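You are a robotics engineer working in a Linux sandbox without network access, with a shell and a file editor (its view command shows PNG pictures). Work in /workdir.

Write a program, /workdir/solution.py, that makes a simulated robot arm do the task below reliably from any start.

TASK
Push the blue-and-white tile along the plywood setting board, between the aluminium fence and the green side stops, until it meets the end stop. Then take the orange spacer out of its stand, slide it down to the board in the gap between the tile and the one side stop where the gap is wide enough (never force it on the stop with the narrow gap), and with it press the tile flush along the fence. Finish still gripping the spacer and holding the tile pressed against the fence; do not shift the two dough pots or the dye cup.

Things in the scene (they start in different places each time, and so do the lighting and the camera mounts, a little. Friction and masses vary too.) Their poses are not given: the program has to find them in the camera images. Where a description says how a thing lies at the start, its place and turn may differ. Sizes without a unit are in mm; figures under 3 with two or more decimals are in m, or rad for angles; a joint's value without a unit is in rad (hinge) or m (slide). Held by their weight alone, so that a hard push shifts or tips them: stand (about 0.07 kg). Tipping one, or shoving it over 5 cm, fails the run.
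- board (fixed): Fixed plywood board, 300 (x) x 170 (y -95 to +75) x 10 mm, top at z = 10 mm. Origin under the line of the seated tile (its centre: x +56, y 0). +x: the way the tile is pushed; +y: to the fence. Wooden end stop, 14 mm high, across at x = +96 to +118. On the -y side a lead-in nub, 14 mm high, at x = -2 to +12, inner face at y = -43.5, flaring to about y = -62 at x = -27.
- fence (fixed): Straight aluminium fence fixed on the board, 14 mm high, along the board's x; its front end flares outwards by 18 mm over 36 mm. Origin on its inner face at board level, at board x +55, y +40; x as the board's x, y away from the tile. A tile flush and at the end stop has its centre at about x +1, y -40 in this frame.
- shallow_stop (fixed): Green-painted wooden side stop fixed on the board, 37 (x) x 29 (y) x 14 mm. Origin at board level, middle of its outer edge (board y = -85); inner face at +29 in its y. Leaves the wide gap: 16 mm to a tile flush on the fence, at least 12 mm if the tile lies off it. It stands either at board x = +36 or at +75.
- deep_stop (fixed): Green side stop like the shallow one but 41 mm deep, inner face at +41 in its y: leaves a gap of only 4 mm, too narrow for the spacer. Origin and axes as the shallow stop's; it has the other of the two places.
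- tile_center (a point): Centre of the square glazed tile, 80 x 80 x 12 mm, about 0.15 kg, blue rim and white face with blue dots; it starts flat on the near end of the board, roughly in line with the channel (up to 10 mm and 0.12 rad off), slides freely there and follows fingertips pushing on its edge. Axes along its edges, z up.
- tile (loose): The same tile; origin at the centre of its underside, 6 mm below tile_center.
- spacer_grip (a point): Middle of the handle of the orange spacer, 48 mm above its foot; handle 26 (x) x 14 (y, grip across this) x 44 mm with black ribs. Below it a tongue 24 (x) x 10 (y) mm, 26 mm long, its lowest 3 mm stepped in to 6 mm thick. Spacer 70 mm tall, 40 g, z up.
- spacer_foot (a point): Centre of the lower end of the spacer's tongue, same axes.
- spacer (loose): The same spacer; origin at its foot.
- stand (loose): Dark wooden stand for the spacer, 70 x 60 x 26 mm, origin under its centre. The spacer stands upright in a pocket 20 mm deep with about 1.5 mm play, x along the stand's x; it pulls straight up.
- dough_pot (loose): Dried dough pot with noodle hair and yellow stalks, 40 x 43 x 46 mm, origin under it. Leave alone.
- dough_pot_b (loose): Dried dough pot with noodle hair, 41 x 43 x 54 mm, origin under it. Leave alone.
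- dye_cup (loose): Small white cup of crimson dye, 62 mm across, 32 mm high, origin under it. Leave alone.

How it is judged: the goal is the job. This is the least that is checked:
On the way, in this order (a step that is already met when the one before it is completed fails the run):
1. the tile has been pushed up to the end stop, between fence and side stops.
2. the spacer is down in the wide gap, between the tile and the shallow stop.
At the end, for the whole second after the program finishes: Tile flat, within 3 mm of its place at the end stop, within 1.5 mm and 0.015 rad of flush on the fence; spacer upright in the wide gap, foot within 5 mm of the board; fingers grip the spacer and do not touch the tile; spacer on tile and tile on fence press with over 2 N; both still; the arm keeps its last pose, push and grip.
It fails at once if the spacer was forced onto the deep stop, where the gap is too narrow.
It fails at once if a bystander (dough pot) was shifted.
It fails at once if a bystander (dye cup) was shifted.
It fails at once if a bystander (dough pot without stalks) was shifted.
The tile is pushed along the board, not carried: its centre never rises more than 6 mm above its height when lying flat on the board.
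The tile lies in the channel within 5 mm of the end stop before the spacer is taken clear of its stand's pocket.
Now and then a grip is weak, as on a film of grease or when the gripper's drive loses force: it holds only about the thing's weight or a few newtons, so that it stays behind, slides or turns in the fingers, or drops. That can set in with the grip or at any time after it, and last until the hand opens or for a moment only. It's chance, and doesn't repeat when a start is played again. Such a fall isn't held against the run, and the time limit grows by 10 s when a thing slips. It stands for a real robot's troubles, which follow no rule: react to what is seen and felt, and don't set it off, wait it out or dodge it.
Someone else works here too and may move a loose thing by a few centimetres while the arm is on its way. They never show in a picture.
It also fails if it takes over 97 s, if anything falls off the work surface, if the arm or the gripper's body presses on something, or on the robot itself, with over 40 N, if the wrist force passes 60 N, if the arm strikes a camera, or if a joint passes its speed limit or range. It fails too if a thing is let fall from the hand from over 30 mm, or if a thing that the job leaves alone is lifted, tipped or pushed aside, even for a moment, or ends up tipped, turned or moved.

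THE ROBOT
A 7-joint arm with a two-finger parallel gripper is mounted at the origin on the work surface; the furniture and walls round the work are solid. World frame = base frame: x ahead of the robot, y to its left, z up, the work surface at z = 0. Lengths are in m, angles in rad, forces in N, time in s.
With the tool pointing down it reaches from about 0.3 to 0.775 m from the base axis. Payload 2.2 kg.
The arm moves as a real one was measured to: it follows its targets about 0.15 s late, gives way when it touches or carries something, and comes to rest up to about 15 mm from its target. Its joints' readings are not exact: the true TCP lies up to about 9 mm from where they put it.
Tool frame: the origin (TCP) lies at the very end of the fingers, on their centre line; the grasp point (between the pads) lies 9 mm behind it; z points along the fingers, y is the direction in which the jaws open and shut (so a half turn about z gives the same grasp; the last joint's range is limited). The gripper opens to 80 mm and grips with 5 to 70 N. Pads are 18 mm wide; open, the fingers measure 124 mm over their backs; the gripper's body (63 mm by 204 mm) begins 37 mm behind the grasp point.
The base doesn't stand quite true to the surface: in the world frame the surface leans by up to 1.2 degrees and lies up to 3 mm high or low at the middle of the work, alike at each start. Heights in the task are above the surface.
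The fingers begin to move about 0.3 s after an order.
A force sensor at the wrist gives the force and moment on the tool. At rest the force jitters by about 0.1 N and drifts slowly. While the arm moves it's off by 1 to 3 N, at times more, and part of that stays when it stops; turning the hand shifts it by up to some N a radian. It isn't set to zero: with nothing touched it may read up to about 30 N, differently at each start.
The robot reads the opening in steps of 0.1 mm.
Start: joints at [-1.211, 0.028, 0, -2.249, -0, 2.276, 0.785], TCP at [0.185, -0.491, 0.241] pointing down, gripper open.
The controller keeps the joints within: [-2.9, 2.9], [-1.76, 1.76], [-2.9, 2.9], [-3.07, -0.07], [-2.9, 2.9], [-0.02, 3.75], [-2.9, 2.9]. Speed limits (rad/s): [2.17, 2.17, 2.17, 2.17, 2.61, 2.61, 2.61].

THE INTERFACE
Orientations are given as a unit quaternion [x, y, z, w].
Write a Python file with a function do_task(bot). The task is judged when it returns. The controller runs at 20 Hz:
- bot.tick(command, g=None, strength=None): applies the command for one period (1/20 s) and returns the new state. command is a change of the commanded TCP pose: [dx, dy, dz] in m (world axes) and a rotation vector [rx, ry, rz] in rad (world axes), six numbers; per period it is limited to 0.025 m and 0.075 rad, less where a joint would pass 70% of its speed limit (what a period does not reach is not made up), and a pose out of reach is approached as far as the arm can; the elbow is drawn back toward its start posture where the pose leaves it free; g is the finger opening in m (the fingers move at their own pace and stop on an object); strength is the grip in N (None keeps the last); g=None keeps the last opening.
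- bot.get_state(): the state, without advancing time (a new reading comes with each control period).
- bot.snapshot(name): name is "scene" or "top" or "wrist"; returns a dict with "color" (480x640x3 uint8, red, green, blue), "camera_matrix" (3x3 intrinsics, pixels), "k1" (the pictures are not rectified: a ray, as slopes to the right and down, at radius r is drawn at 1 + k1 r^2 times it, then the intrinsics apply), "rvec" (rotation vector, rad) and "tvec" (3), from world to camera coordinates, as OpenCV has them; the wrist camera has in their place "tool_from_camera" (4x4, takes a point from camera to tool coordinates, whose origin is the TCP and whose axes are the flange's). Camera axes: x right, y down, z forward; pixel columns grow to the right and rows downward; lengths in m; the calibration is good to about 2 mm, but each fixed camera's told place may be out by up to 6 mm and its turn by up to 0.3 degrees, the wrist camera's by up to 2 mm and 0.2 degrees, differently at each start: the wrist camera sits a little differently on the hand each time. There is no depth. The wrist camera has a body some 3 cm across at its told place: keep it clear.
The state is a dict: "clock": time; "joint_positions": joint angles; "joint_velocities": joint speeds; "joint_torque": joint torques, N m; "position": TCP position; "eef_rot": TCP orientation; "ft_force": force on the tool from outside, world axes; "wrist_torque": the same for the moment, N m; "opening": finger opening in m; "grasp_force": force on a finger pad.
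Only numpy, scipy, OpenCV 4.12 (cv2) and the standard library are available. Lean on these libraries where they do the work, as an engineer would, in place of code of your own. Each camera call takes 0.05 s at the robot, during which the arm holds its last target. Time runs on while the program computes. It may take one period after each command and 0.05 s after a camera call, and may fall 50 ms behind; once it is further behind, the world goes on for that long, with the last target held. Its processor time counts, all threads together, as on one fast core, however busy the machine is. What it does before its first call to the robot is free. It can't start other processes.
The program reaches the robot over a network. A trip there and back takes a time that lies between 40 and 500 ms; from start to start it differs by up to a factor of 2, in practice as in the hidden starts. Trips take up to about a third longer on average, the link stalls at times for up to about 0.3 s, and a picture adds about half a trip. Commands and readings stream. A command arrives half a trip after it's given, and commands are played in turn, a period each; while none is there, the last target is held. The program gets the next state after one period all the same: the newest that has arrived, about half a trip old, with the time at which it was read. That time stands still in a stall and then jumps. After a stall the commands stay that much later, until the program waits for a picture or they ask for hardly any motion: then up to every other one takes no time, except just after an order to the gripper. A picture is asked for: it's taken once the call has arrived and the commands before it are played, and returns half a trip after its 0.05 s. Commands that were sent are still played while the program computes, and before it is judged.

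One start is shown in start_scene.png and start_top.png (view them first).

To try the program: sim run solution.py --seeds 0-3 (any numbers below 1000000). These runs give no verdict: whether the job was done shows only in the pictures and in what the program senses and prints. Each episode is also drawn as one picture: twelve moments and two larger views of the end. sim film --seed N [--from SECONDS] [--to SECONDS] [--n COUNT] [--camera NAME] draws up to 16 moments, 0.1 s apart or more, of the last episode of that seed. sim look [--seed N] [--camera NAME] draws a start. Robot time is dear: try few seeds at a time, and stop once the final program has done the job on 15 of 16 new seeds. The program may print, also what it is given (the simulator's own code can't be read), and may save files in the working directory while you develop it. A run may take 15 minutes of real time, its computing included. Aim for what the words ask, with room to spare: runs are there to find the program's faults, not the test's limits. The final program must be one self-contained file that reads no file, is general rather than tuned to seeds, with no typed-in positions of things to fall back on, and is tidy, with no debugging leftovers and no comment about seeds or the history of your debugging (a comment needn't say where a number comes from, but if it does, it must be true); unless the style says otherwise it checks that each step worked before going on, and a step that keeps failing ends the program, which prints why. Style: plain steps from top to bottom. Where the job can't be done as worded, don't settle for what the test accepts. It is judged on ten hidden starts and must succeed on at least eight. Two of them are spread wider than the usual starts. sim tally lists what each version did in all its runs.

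View /workdir/start_scene.png

View /workdir/start_top.png

```bash
cd /workdir; ls -la; sim --help; sim run --help; sim look --help; sim film --help; nproc; python3 -V
```

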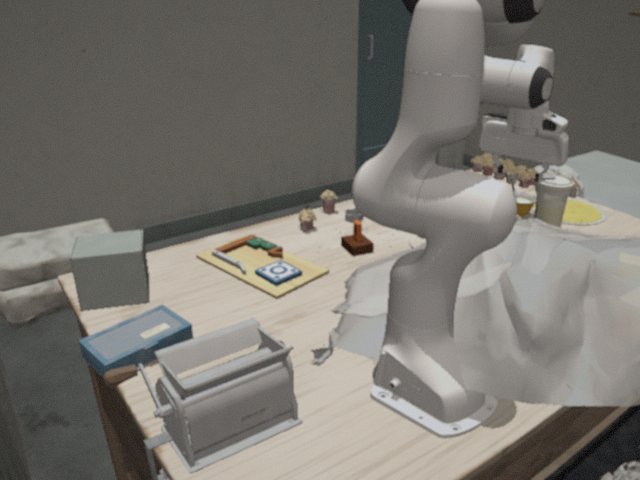

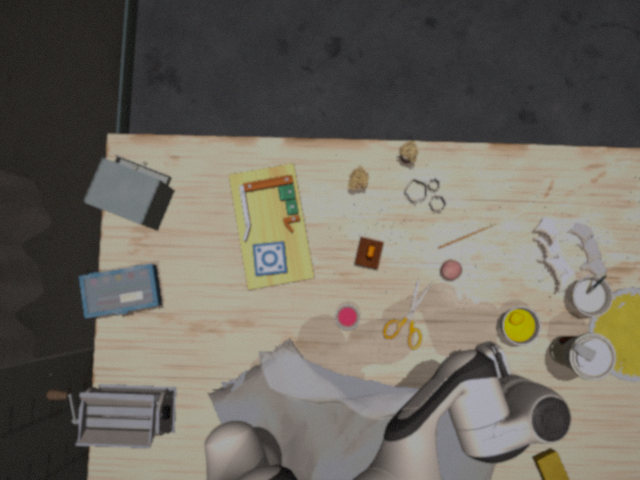

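```text
total 940
drwxr-xr-x  3 agent agent   4096 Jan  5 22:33 .
drwxr-xr-x 23 root  root    4096 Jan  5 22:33 ..
drwxr-xr-x  2 agent agent   4096 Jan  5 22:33 pics
-rw-r--r--  1 agent agent 491737 Jan  1  1970 start_scene.png
-rw-r--r--  1 agent agent 451177 Jan  1  1970 start_top.png
usage: sim [-h] {run,look,film,tally} ...

positional arguments:
  {run,look,film,tally}

options:
  -h, --help            show this help message and exit
usage: sim run [-h] [--seeds SEEDS] [--film] program

positional arguments:
  program

options:
  -h, --help     show this help message and exit
  --seeds SEEDS
  --film
usage: sim look [-h] [--seed SEED] [--camera CAMERA]

options:
  -h, --help       show this help message and exit
  --seed SEED
  --camera CAMERA
usage: sim film [-h] [--seed SEED] [--from START] [--to STOP] [--n N]
                [--camera CAMERA]

options:
  -h, --help       show this help message and exit
  --seed SEED
  --from START
  --to STOP
  --n N
  --camera CAMERA
4
Python 3.13.15
```

```bash
cd /workdir; for s in 0 1 2 3 4 5 6 7; do sim look --seed $s --camera top; done; sim look --seed 0 --camera wrist; ls pics; python3 -c "import cv2,scipy,numpy;print(cv2.__version__,scipy.__version__,numpy.__version__)"; pip list 2>/dev/null
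```

```text
picture: /workdir/pics/look_1.png
picture: /workdir/pics/look_2.png
picture: /workdir/pics/look_3.png
picture: /workdir/pics/look_4.png
picture: /workdir/pics/look_5.png
picture: /workdir/pics/look_6.png
picture: /workdir/pics/look_7.png
picture: /workdir/pics/look_8.png
picture: /workdir/pics/look_9.png
look_1.png
look_2.png
look_3.png
look_4.png
look_5.png
look_6.png
look_7.png
look_8.png
look_9.png
4.12.0 1.16.1 2.3.5
```

```bash
cd /workdir; python3 -c "
import cv2,numpy as np
I=[cv2.imread(f'pics/look_{i}.png') for i in range(1,10)]
print([i.shape for i in I])
cv2.imwrite('m.png',np.vstack([np.hstack(I[i*3:i*3+3]) for i in range(3)]))"
```

View /workdir/m.png

```text
[(480, 640, 3), (480, 640, 3), (480, 640, 3), (480, 640, 3), (480, 640, 3), (480, 640, 3), (480, 640, 3), (480, 640, 3), (480, 640, 3)]
```

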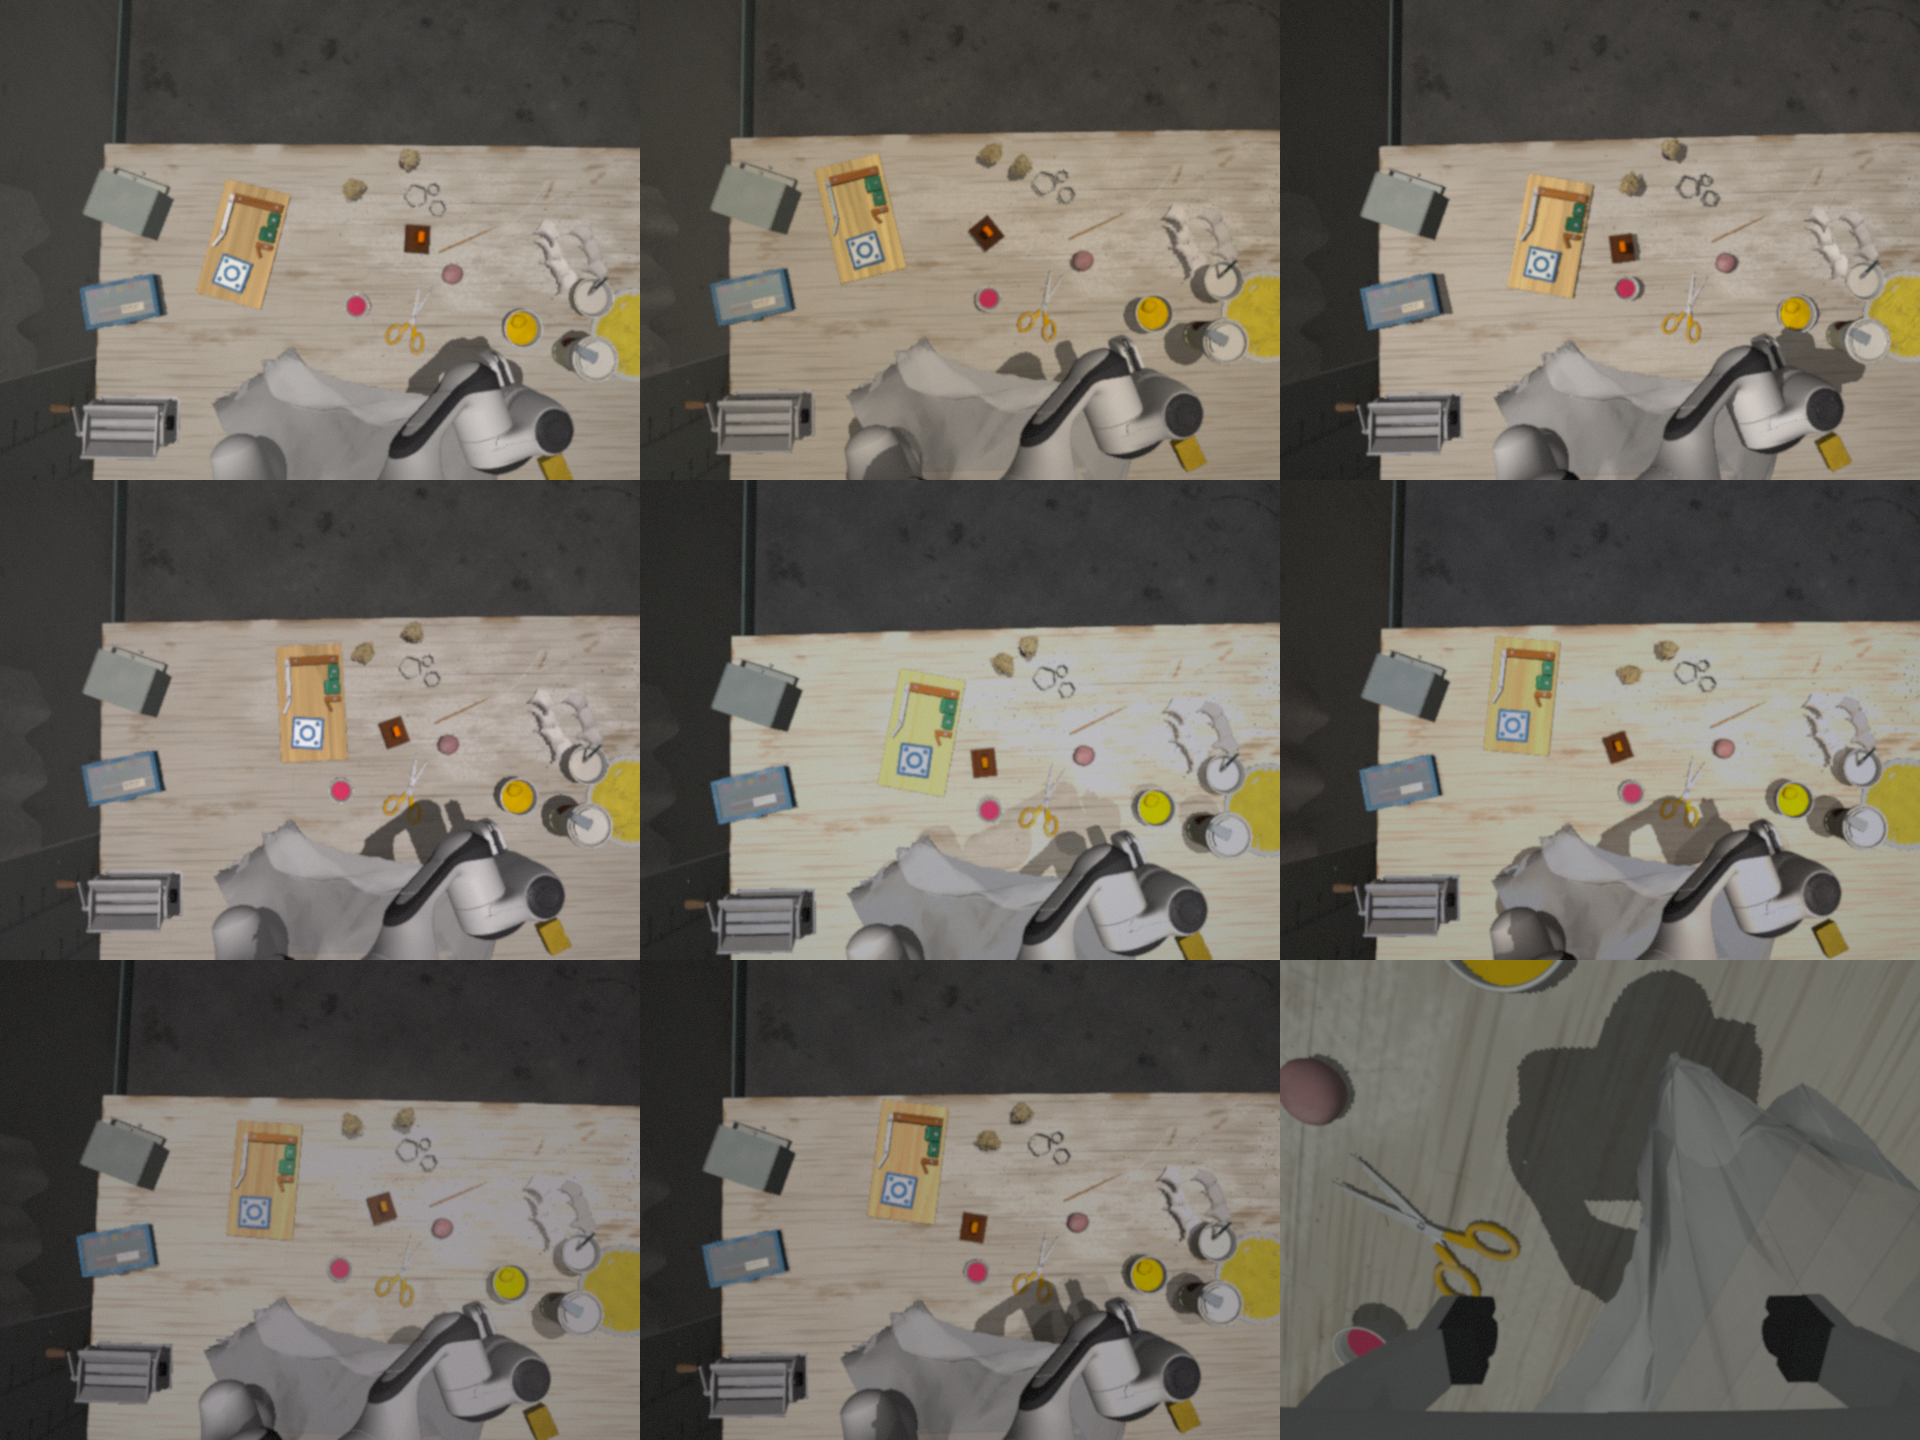

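```bash
cd /workdir; mkdir -p d; cat > p0.py <<'E'
import numpy as np, pickle, time, os
def do_task(bot):
    s=bot.get_state(); print(s)
    o={n:bot.snapshot(n) for n in ('top','scene','wrist')}
    for n in o: print(n,{k:v for k,v in o[n].items() if k!='color'})
    o['s']=bot.get_state(); print(o['s']['clock'])
    for i in range(10): print(bot.tick([0]*6)['clock'])
    pickle.dump(o,open('/workdir/d/p0_%d.pkl'%int(time.time()*1000),'wb'))
E
time sim run p0.py --seeds 0; ls d pics
```

```text
seed 0: ran (3.33 s)
  peaks (forces smoothed over 0.04 s; joint_speed as a share of its limit): {'wrist_N': 0.08, 'joint_speed': 0.0}
  printed:
    {'clock': 0.0, 'joint_positions': array([-1.21110908e+00,  3.01424354e-02,  1.06216912e-04, -2.24823938e+00,
           -3.26874748e-06,  2.27636502e+00,  7.85406177e-01]), 'joint_velocities': array([-1.63797099e-03, -4.01871283e-04, -1.30399373e-03, -4.38855200e-05,
            7.91536405e-04,  2.44174284e-03,  1.42367357e-04]), 'joint_torque': array([  0.53702397, -29.71091514,   0.59237015,  21.1195807 ,
             0.46721785,   2.33910171,  -0.05077763]), 'position': array([ 0.18483655, -0.49136849,  0.24008726]), 'eef_rot': array([ 8.22214362e-01, -5.69177061e-01, -8.28920443e-04, -5.74244183e-04]), 'ft_force': array([ 2.14892677,  4.1237267 , -6.90682668]), 'wrist_torque': array([ 0.12960198, -0.00801879,  0.03404904]), 'grasp_force': 0.0, 'opening': 0.08051100000000001}
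    top {'camera_matrix': array([[542.10552912,   0.        , 325.19399962],
           [  0.        , 542.10552912, 248.09352599],
           [  0.        ,   0.        ,   1.        ]]), 'k1': -0.041923403081822415, 'rvec': array([ 2.19843295, -2.19181197,  0.07441773]), 'tvec': array([-0.13800097,  0.50202324,  1.34959797])}
    scene {'camera_matrix': array([[571.38073624,   0.        , 320.24012033],
           [  0.        , 571.38073624, 235.7904376 ],
           [  0.        ,   0.        ,   1.        ]]), 'k1': -0.16290596555709205, 'rvec': array([ 1.02068862, -2.06999093,  1.30742865]), 'tvec': array([0.14670979, 0.25465257, 0.97928378])}
    wrist {'camera_matrix': array([[362.88939641,   0.        , 317.95716914],
           [  0.        , 362.88939641, 235.91673246],
           [  0.        ,   0.        ,   1.        ]]), 'k1': -0.03492445498063217, 'tool_from_camera': array([[ 9.01691334e-04, -9.51358837e-01, -3.08083673e-01,
             6.59100357e-02],
           [ 9.99999527e-01,  9.70301750e-04, -6.95078623e-05,
            -8.67656370e-03],
           [ 3.65061046e-04, -3.08083465e-01,  9.51359262e-01,
            -9.17421724e-02],
           [ 0.00000000e+00,  0.00000000e+00,  0.00000000e+00,
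             1.00000000e+00]])}
    1.2167
    1.2833
    1.3417
    1.3917
    1.4167
    1.4667
    1.5417
    1.5833
    1.6333
    1.6833
    1.7167
seed 0 drawn, picture: /workdir/pics/film_1_0.png
1 run
d:
p0_1799188511665.pkl

pics:
film_1_0.png
look_1.png
look_2.png
look_3.png
look_4.png
look_5.png
look_6.png
look_7.png
look_8.png
look_9.png

real	0m9.209s
user	0m0.020s
sys	0m0.007s
```

```bash
cd /workdir; cat > t0.py <<'E'
import cv2,numpy as np,pickle,glob
o=pickle.load(open(glob.glob('d/p0*')[0],'rb'))['top']
def rect(img,z):
    xs=np.arange(0.85,0.25,-0.001); ys=np.arange(0.25,-0.45,-0.001)
    X,Y=np.meshgrid(xs,ys,indexing='ij')
    P=np.stack([X,Y,X*0+z],-1).reshape(-1,3)
    uv,_=cv2.projectPoints(P,o['rvec'],o['tvec'],o['camera_matrix'],np.array([o['k1'],0,0,0]))
    uv=uv.reshape(X.shape+(2,)).astype('f4')
    return cv2.remap(img,uv,None,cv2.INTER_CUBIC)
I=[rect(cv2.imread(f'pics/look_{i}.png'),0.02) for i in (1,2,4,5,6,7)]
cv2.imwrite('m.png',np.vstack([np.hstack(I[:3]),np.hstack(I[3:])]))
E
python3 t0.py
```

View /workdir/m.png

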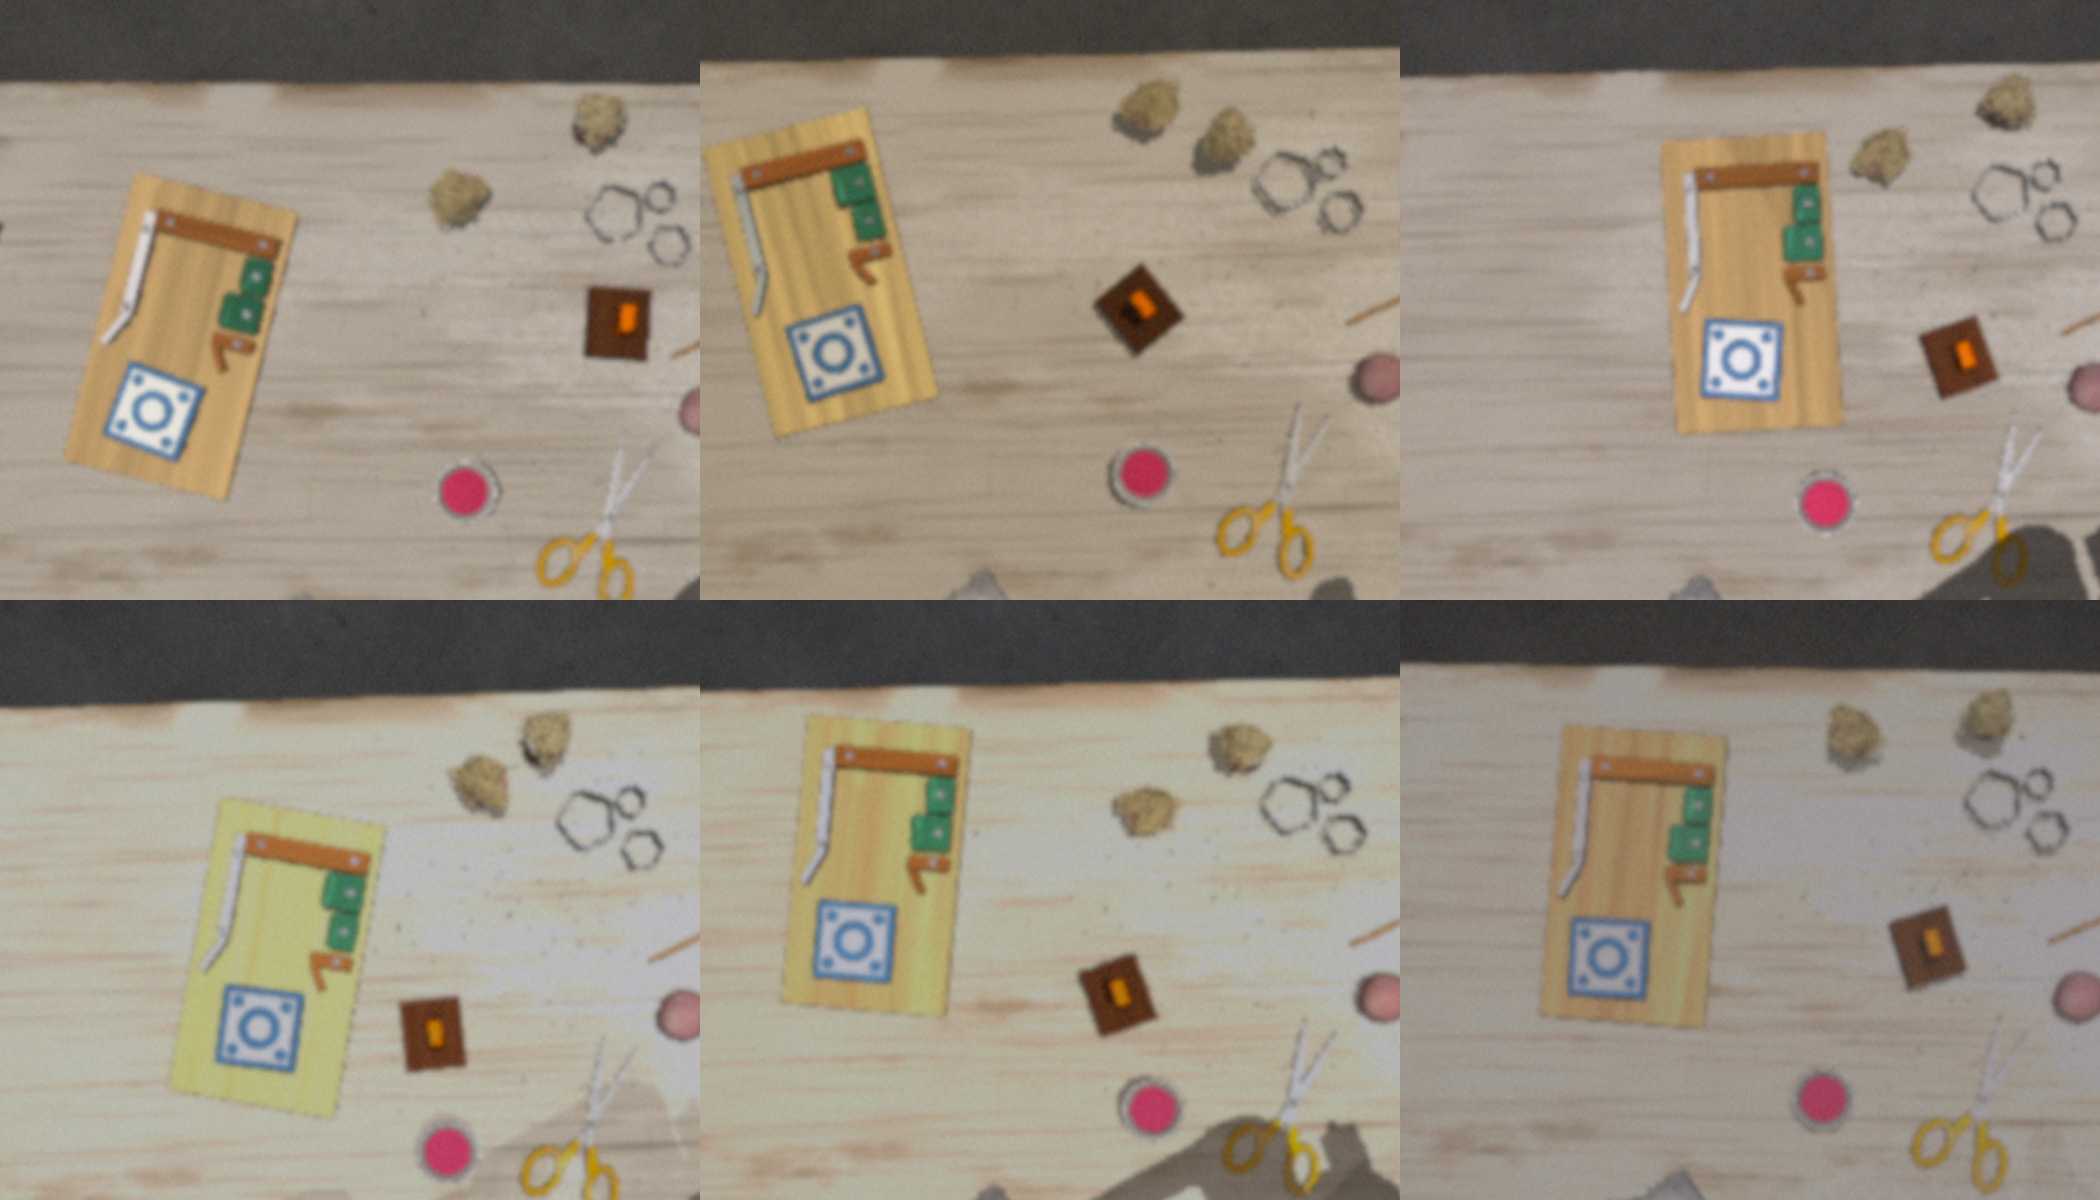

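```bash
cd /workdir; cat > p1.py <<'E'
import numpy as np, pickle, time, os
from scipy.spatial.transform import Rotation as R
def down(y): return R.from_euler('z',y)*R.from_euler('x',np.pi)
def do_task(bot):
    s=bot.get_state(); c={'p':s['position'].copy(),'r':R.from_quat(s['eef_rot'])}
    log=[];pics=[]
    def tick(d=np.zeros(3),r=np.zeros(3),**k):
        s=bot.tick(np.r_[d,r],**k); c['p']=c['p']+d; c['r']=R.from_rotvec(r)*c['r']
        log.append(dict(s,cp=c['p'].copy(),cr=c['r'].as_quat())); return s
    def move(p,y,T,w=16):
        d=np.array(p)-c['p']; r=(down(y)*c['r'].inv()).as_rotvec(); n=int(T*20)
        u=np.linspace(0,1,n+1); u=u*u*(3-2*u)
        for k in np.diff(u): tick(d*k,r*k)
        for i in range(w): s=tick()
        print(round(s['clock'],2),np.round(p,3),'err',np.round((s['position']-c['p'])*1e3,1),np.round((R.from_quat(s['eef_rot'])*c['r'].inv()).as_rotvec(),4),np.round(s['ft_force'],1))
        return s
    def snap():
        o=bot.snapshot('wrist'); o['s']=bot.get_state(); pics.append(o)
    y=-.25; ex=np.array([np.cos(y),np.sin(y),0]); T=np.array([.439,.097,0])
    move([.52,-.36,.2],0,2.5);snap()
    move([.52,-.36,.11],0,1);snap()
    tick(g=0.04)
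    move([.52,-.36,.2],0,1);snap()
    move(T+.06*ex+[0,0,.17],y,2.5);snap()
    tick(g=0.014)
    move(T+.06*ex+[0,0,.09],y,1);snap()
    tick(g=0.0)
    P=T-.06*ex+[0,0,.06]
    move(P,y,1.5);snap()
    tick(g=0.03)
    for ax in range(3):
        e=np.eye(3)[ax]
        for a in (.012,-.012,0): move(P+e*a,y,1.5,10)
    snap()
    s=move(P+[0,0,-.03],y,1); f0=s['ft_force']
    for i in range(150):
        s=tick(np.array([0,0,-.0004]))
        if s['ft_force'][2]-f0[2]>10: break
    for i in range(20): tick()
    snap()
    move(P,y,3)
    pickle.dump((log,pics),open('/workdir/d/p1.pkl','wb'))
E
time sim run p1.py --seeds 0; python3 -c "
import cv2,numpy as np,pickle
log,p=pickle.load(open('d/p1.pkl','rb'))
I=[x['color'][...,::-1] for x in p]; I.append(I[0]*0)
cv2.imwrite('m.png',np.vstack([np.hstack(I[i*3:i*3+3]) for i in range(3)]))"
```

View /workdir/m.png

```text
seed 0: ran (47.63 s)
  peaks (forces smoothed over 0.04 s; joint_speed as a share of its limit): {'wrist_N': 15.89, 'joint_speed': 0.25}
  printed:
    3.17 [ 0.52 -0.36  0.2 ] err [-0.   0.3 -1.3] [-0.0082 -0.0238 -0.016 ] [ 1.1  3.8 -7.2]
    5.46 [ 0.52 -0.36  0.11] err [-2.2  0.3 -2. ] [ 0.0034  0.0149 -0.0093] [ 1.1  3.6 -6.8]
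    7.78 [ 0.52 -0.36  0.2 ] err [ 1.6 -3.  -2.5] [-0.02   -0.0128 -0.0102] [ 1.3  3.8 -7. ]
    11.53 [0.497 0.082 0.17 ] err [-1.6 -1.1  0.8] [-0.0002  0.019   0.0189] [ 1.1  3.8 -6.8]
    13.88 [0.497 0.082 0.09 ] err [-4.1 -0.3 -0.9] [0.0071 0.017  0.0163] [ 1.2  4.  -6.7]
    16.68 [0.381 0.112 0.06 ] err [ 0.7 -0.4 -3.7] [-0.0032  0.0216  0.0194] [ 1.3  4.  -6.8]
    19.24 [0.393 0.112 0.06 ] err [-2.7 -1.5 -0.2] [-0.0043  0.0049  0.0147] [ 1.2  4.  -6.9]
    21.25 [0.369 0.112 0.06 ] err [ 1.  -0.7 -3.8] [-0.0087  0.0207  0.0248] [ 1.4  4.  -6.8]
    23.21 [0.381 0.112 0.06 ] err [-2.9 -1.4 -0.4] [-0.0053  0.0055  0.0157] [ 1.2  4.  -6.9]
    25.24 [0.381 0.124 0.06 ] err [-2.6 -2.5  1.2] [-0.003  -0.0002  0.0271] [ 1.3  3.7 -6.8]
    27.25 [0.381 0.1   0.06 ] err [ 0.2  2.3 -0.1] [-0.0083  0.0035 -0.0055] [ 1.4  4.  -7. ]
    29.25 [0.381 0.112 0.06 ] err [-1.6 -3.5 -0.1] [-0.0073  0.0038  0.0102] [ 1.2  4.  -6.9]
    31.23 [0.381 0.112 0.072] err [ 4.  -1.5 -4.6] [-0.0021 -0.015   0.0111] [ 1.5  4.1 -6.8]
    33.25 [0.381 0.112 0.048] err [-4.1 -3.7  2.5] [-0.0093  0.0127  0.0113] [ 1.5  4.1 -6.7]
    35.22 [0.381 0.112 0.06 ] err [ 2.  -1.9 -4.2] [-0.0049 -0.0033  0.0113] [ 1.3  4.  -7. ]
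    37.52 [0.381 0.112 0.03 ] err [-3.5 -3.1  1.7] [-0.0081  0.0133  0.0118] [ 1.3  3.8 -6.7]
    46.04 [0.381 0.112 0.06 ] err [ 5.1 -0.8 -4.8] [-0.001  -0.0156  0.0116] [ 1.3  4.  -6.9]
seed 0 drawn, picture: /workdir/pics/film_2_0.png
1 run

real	0m28.062s
user	0m0.022s
sys	0m0.004s
```

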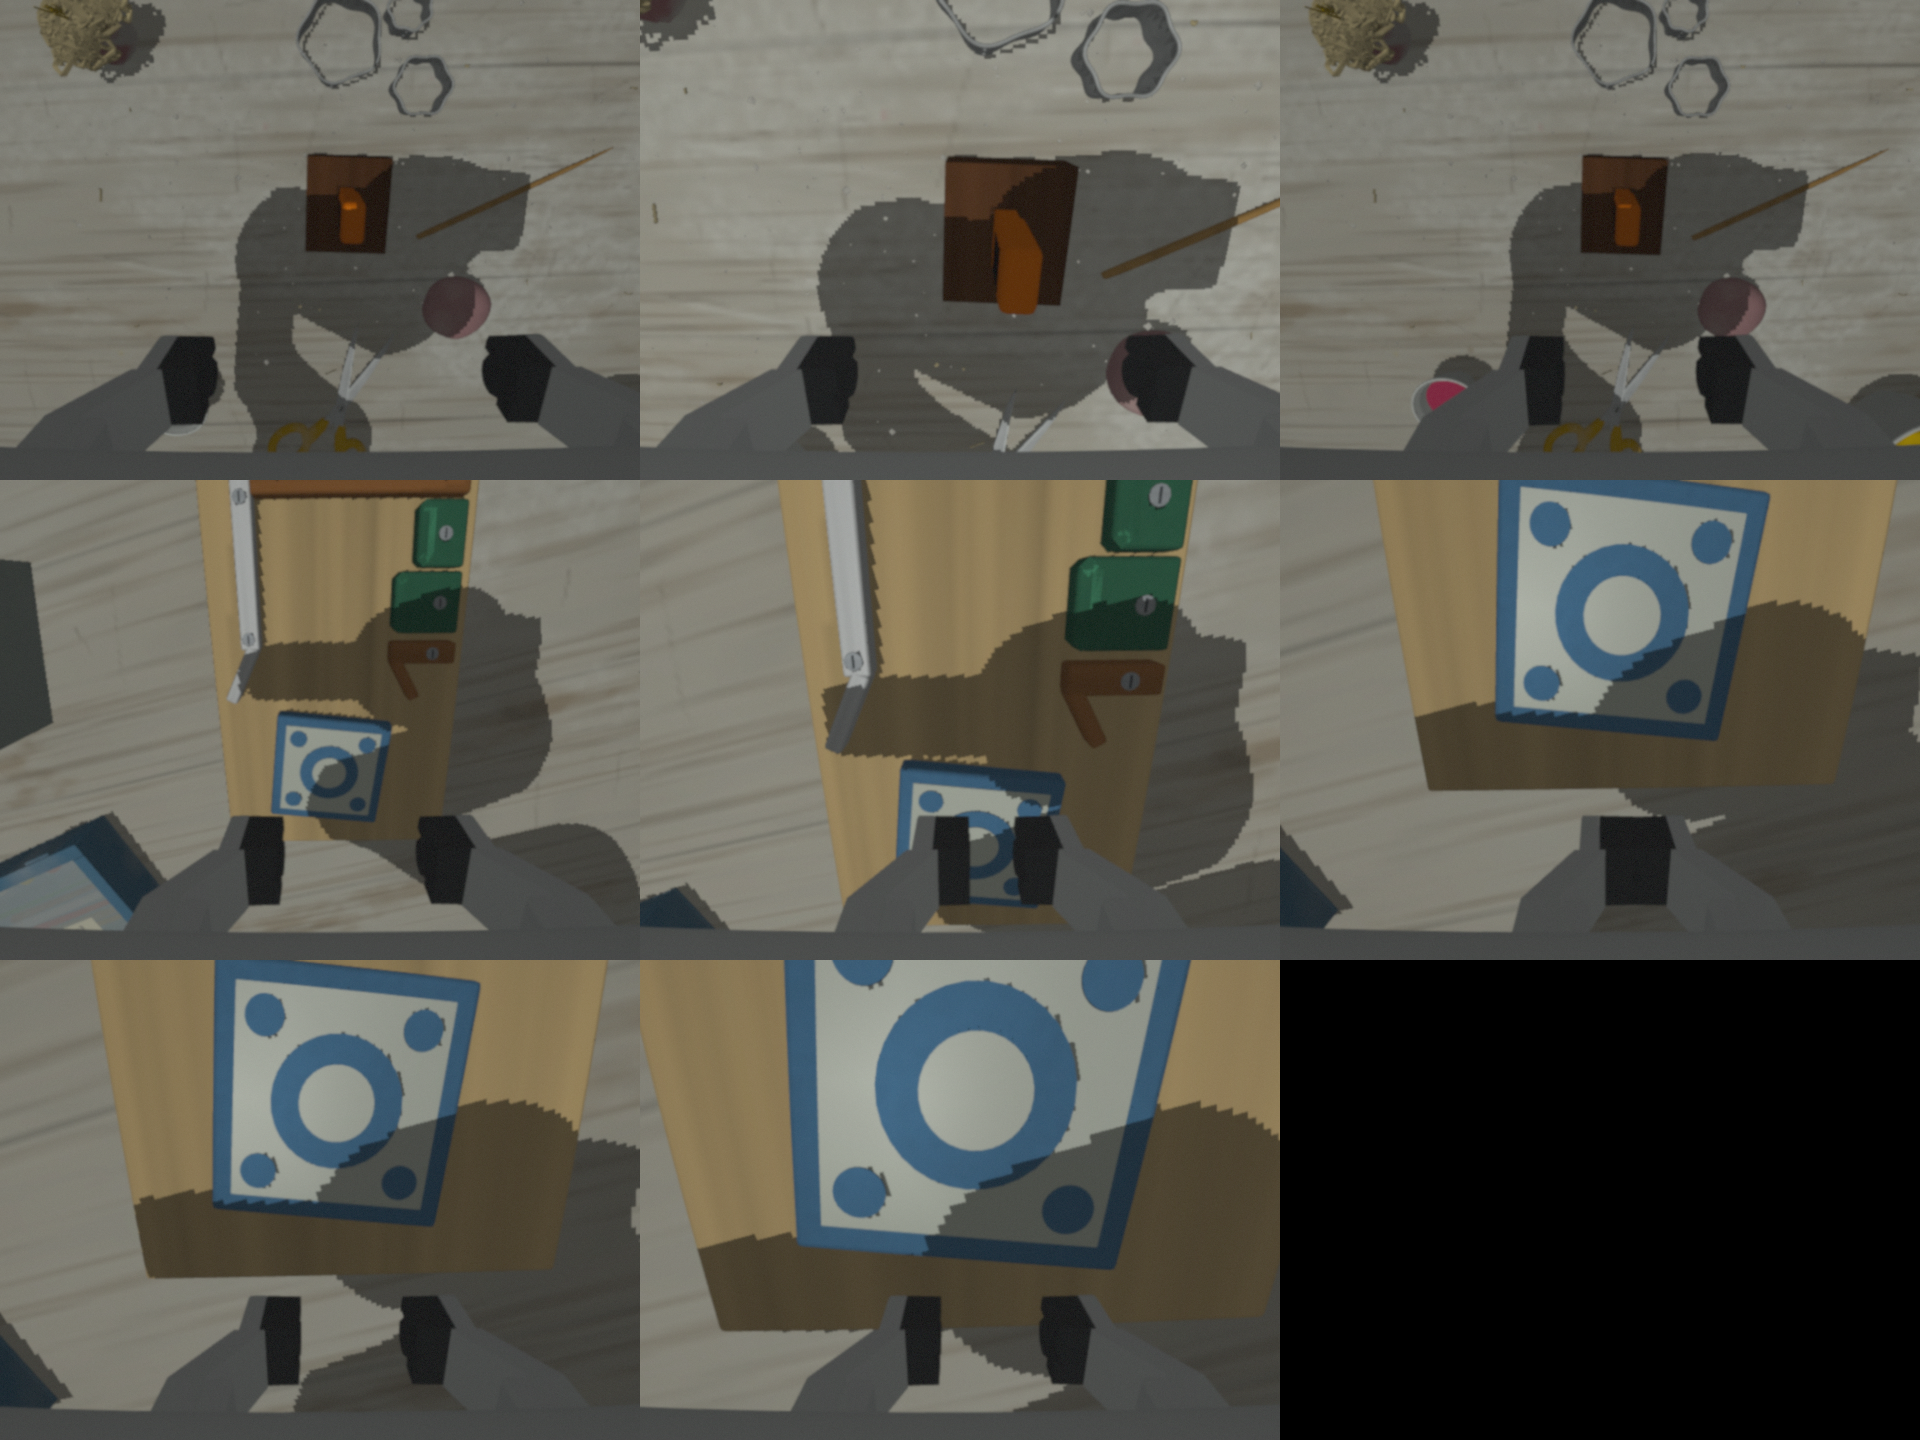

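```bash
cd /workdir; cat > kin.py <<'E'
import numpy as np,cv2
from scipy.spatial.transform import Rotation as R
DH=[(0,.333,0),(0,0,-np.pi/2),(0,.316,np.pi/2),(.0825,0,np.pi/2),(-.0825,.384,-np.pi/2),(0,0,np.pi/2),(.088,0,np.pi/2)]
def fk(q,L=.107+.1034+.009):
    T=np.eye(4);A=[];O=[]
    for (a,d,al),t in zip(DH,q):
        ca,sa,c,s=np.cos(al),np.sin(al),np.cos(t),np.sin(t)
        T=T@np.array([[c,-s,0,a],[s*ca,c*ca,-sa,-d*sa],[s*sa,c*sa,ca,d*ca],[0,0,0,1]]);A.append(T[:3,2]);O.append(T[:3,3])
    E=np.eye(4);E[:3,:3]=R.from_euler('z',-np.pi/4).as_matrix();E[2,3]=L;T=T@E
    A=np.array(A);O=np.array(O)
    return T,np.vstack([np.cross(A,T[:3,3]-O).T,A.T])
def plot(rows,t,fn='m.png',W=1800,H=170):
    im=np.full((H*len(rows),W,3),255,'u1');cols=[(0,0,255),(0,150,0),(255,0,0),(0,0,0),(0,150,200),(200,0,200),(150,150,0)]
    t=np.array(t);X=(t-t[0])/(t[-1]-t[0])*(W-1)
    for i,(n,Y) in enumerate(rows):
        Y=np.array(Y).reshape(len(t),-1);lo,hi=Y.min(),Y.max()+1e-9
        f=lambda y:i*H+H-5-(y-lo)/(hi-lo)*(H-10)
        for s in range(int(t[0])+1,int(t[-1])+1):
            x=int((s-t[0])/(t[-1]-t[0])*(W-1));cv2.line(im,(x,i*H),(x,i*H+H),(230,)*3)
            if i==len(rows)-1: cv2.putText(im,str(s),(x,i*H+H-3),0,.35,(0,0,0))
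        if lo<0<hi: cv2.line(im,(0,int(f(0))),(W,int(f(0))),(180,)*3)
        for k in range(Y.shape[1]): cv2.polylines(im,[np.c_[X,f(Y[:,k])].astype('i4')],False,cols[k])
        cv2.putText(im,f'{n} {lo:.4g}..{hi:.4g}',(5,i*H+15),0,.5,(0,0,0));cv2.line(im,(0,i*H),(W,i*H),(0,0,0))
    cv2.imwrite(fn,im)
E
cat > t1.py <<'E'
from kin import *
import pickle
log,p=pickle.load(open('d/p1.pkl','rb'))
E=[]
for i,s in enumerate(log):
    T,J=fk(s['joint_positions'])
    if i%200==0: print(T[:3,3]-s['position'],(R.from_matrix(T[:3,:3])*R.from_quat(s['eef_rot']).inv()).as_rotvec())
    e=np.r_[s['cp']-s['position'],(R.from_quat(s['cr'])*R.from_quat(s['eef_rot']).inv()).as_rotvec()]
    E.append(np.linalg.pinv(J)@e)
E=np.array(E);g=lambda k:np.array([s[k] for s in log])
t=np.arange(len(log))*.05;m=t>14;Q=g('joint_positions')
plot([(f'q{j+1}',np.c_[Q[m,j]-Q[m,j].mean(),Q[m,j]+E[m,j]-Q[m,j].mean(),E[m,j]].clip(-.04,.04)) for j in range(7)]+[('z',np.c_[g('position')[m,2],g('cp')[m,2]]),('f',g('ft_force')[m])],t[m],H=150)
for s in log[-115:-55:3]: print(round(s['clock'],2),(s['cp']*1e3).round(1),(s['position']*1e3).round(1),s['ft_force'].round(1))
E
python3 t1.py
```

View /workdir/m.png

```text
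[-1.41881471e-07  3.77581726e-07 -1.99999593e-04] [ 8.20575398e-10 -2.18375470e-09  1.15670422e-06]
[-3.84437253e-06  1.94872273e-07 -1.99962954e-04] [ 2.22340532e-08 -1.12705043e-09  1.15649232e-06]
[-2.14818825e-06 -1.33727983e-06 -1.99983992e-04] [1.24241157e-08 7.73420135e-09 1.15661399e-06]
[-2.02967443e-06 -1.83251761e-06 -1.99981305e-04] [1.17386871e-08 1.05984254e-08 1.15659845e-06]
[-2.06983676e-06 -1.23220227e-06 -1.99985493e-04] [1.19709673e-08 7.12648185e-09 1.15662268e-06]
39.88 [380.9 111.8  11.2] [376.9 108.9  17.4] [ 1.4  4.1 -6.7]
40.02 [380.9 111.8  10. ] [376.9 108.9  16.2] [ 0.1  3.7 -3.2]
40.14 [380.9 111.8   8.8] [377.  108.9  16.2] [-2.3  2.9  0.6]
40.32 [380.9 111.8   7.6] [377.  108.9  16.2] [-2.3  2.8  0.5]
40.48 [380.9 111.8   6.4] [377.  108.9  16.2] [-2.4  2.9  0.6]
40.61 [380.9 111.8   5.2] [377.  108.9  16.1] [-2.5  2.8  1.7]
40.77 [380.9 111.8   4. ] [376.9 108.9  16.1] [-3.   2.7  3.7]
40.92 [380.9 111.8   4. ] [376.9 108.9  16.1] [-3.7  2.5  5.3]
41.08 [380.9 111.8   4. ] [376.9 108.9  16.1] [-4.5  2.2  7.1]
41.22 [380.9 111.8   4. ] [376.9 108.9  16. ] [-4.7  2.   7.8]
41.38 [380.9 111.8   4. ] [376.9 108.9  16. ] [-4.7  2.1  7.8]
41.52 [380.9 111.8   4. ] [376.9 108.9  16. ] [-4.6  2.   7.8]
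41.67 [380.9 111.8   4. ] [376.9 109.   16. ] [-4.5  2.1  7.8]
42.28 [380.9 111.8   4. ] [376.9 108.9  16. ] [-4.6  2.1  7.8]
42.45 [380.9 111.8   4.7] [376.9 108.9  16. ] [-4.6  2.   7.8]
42.59 [380.9 111.8   6.1] [376.9 108.9  16. ] [-4.6  2.1  7.8]
42.74 [380.9 111.8   8.1] [376.9 108.9  16. ] [-4.6  2.   7.8]
42.88 [380.9 111.8  10.7] [376.9 108.9  16. ] [-4.6  2.   7.9]
43.05 [380.9 111.8  13.8] [376.9 108.9  16. ] [-4.6  2.1  7.7]
43.18 [380.9 111.8  17.3] [376.9 108.9  16. ] [-4.7  2.1  7.7]
```

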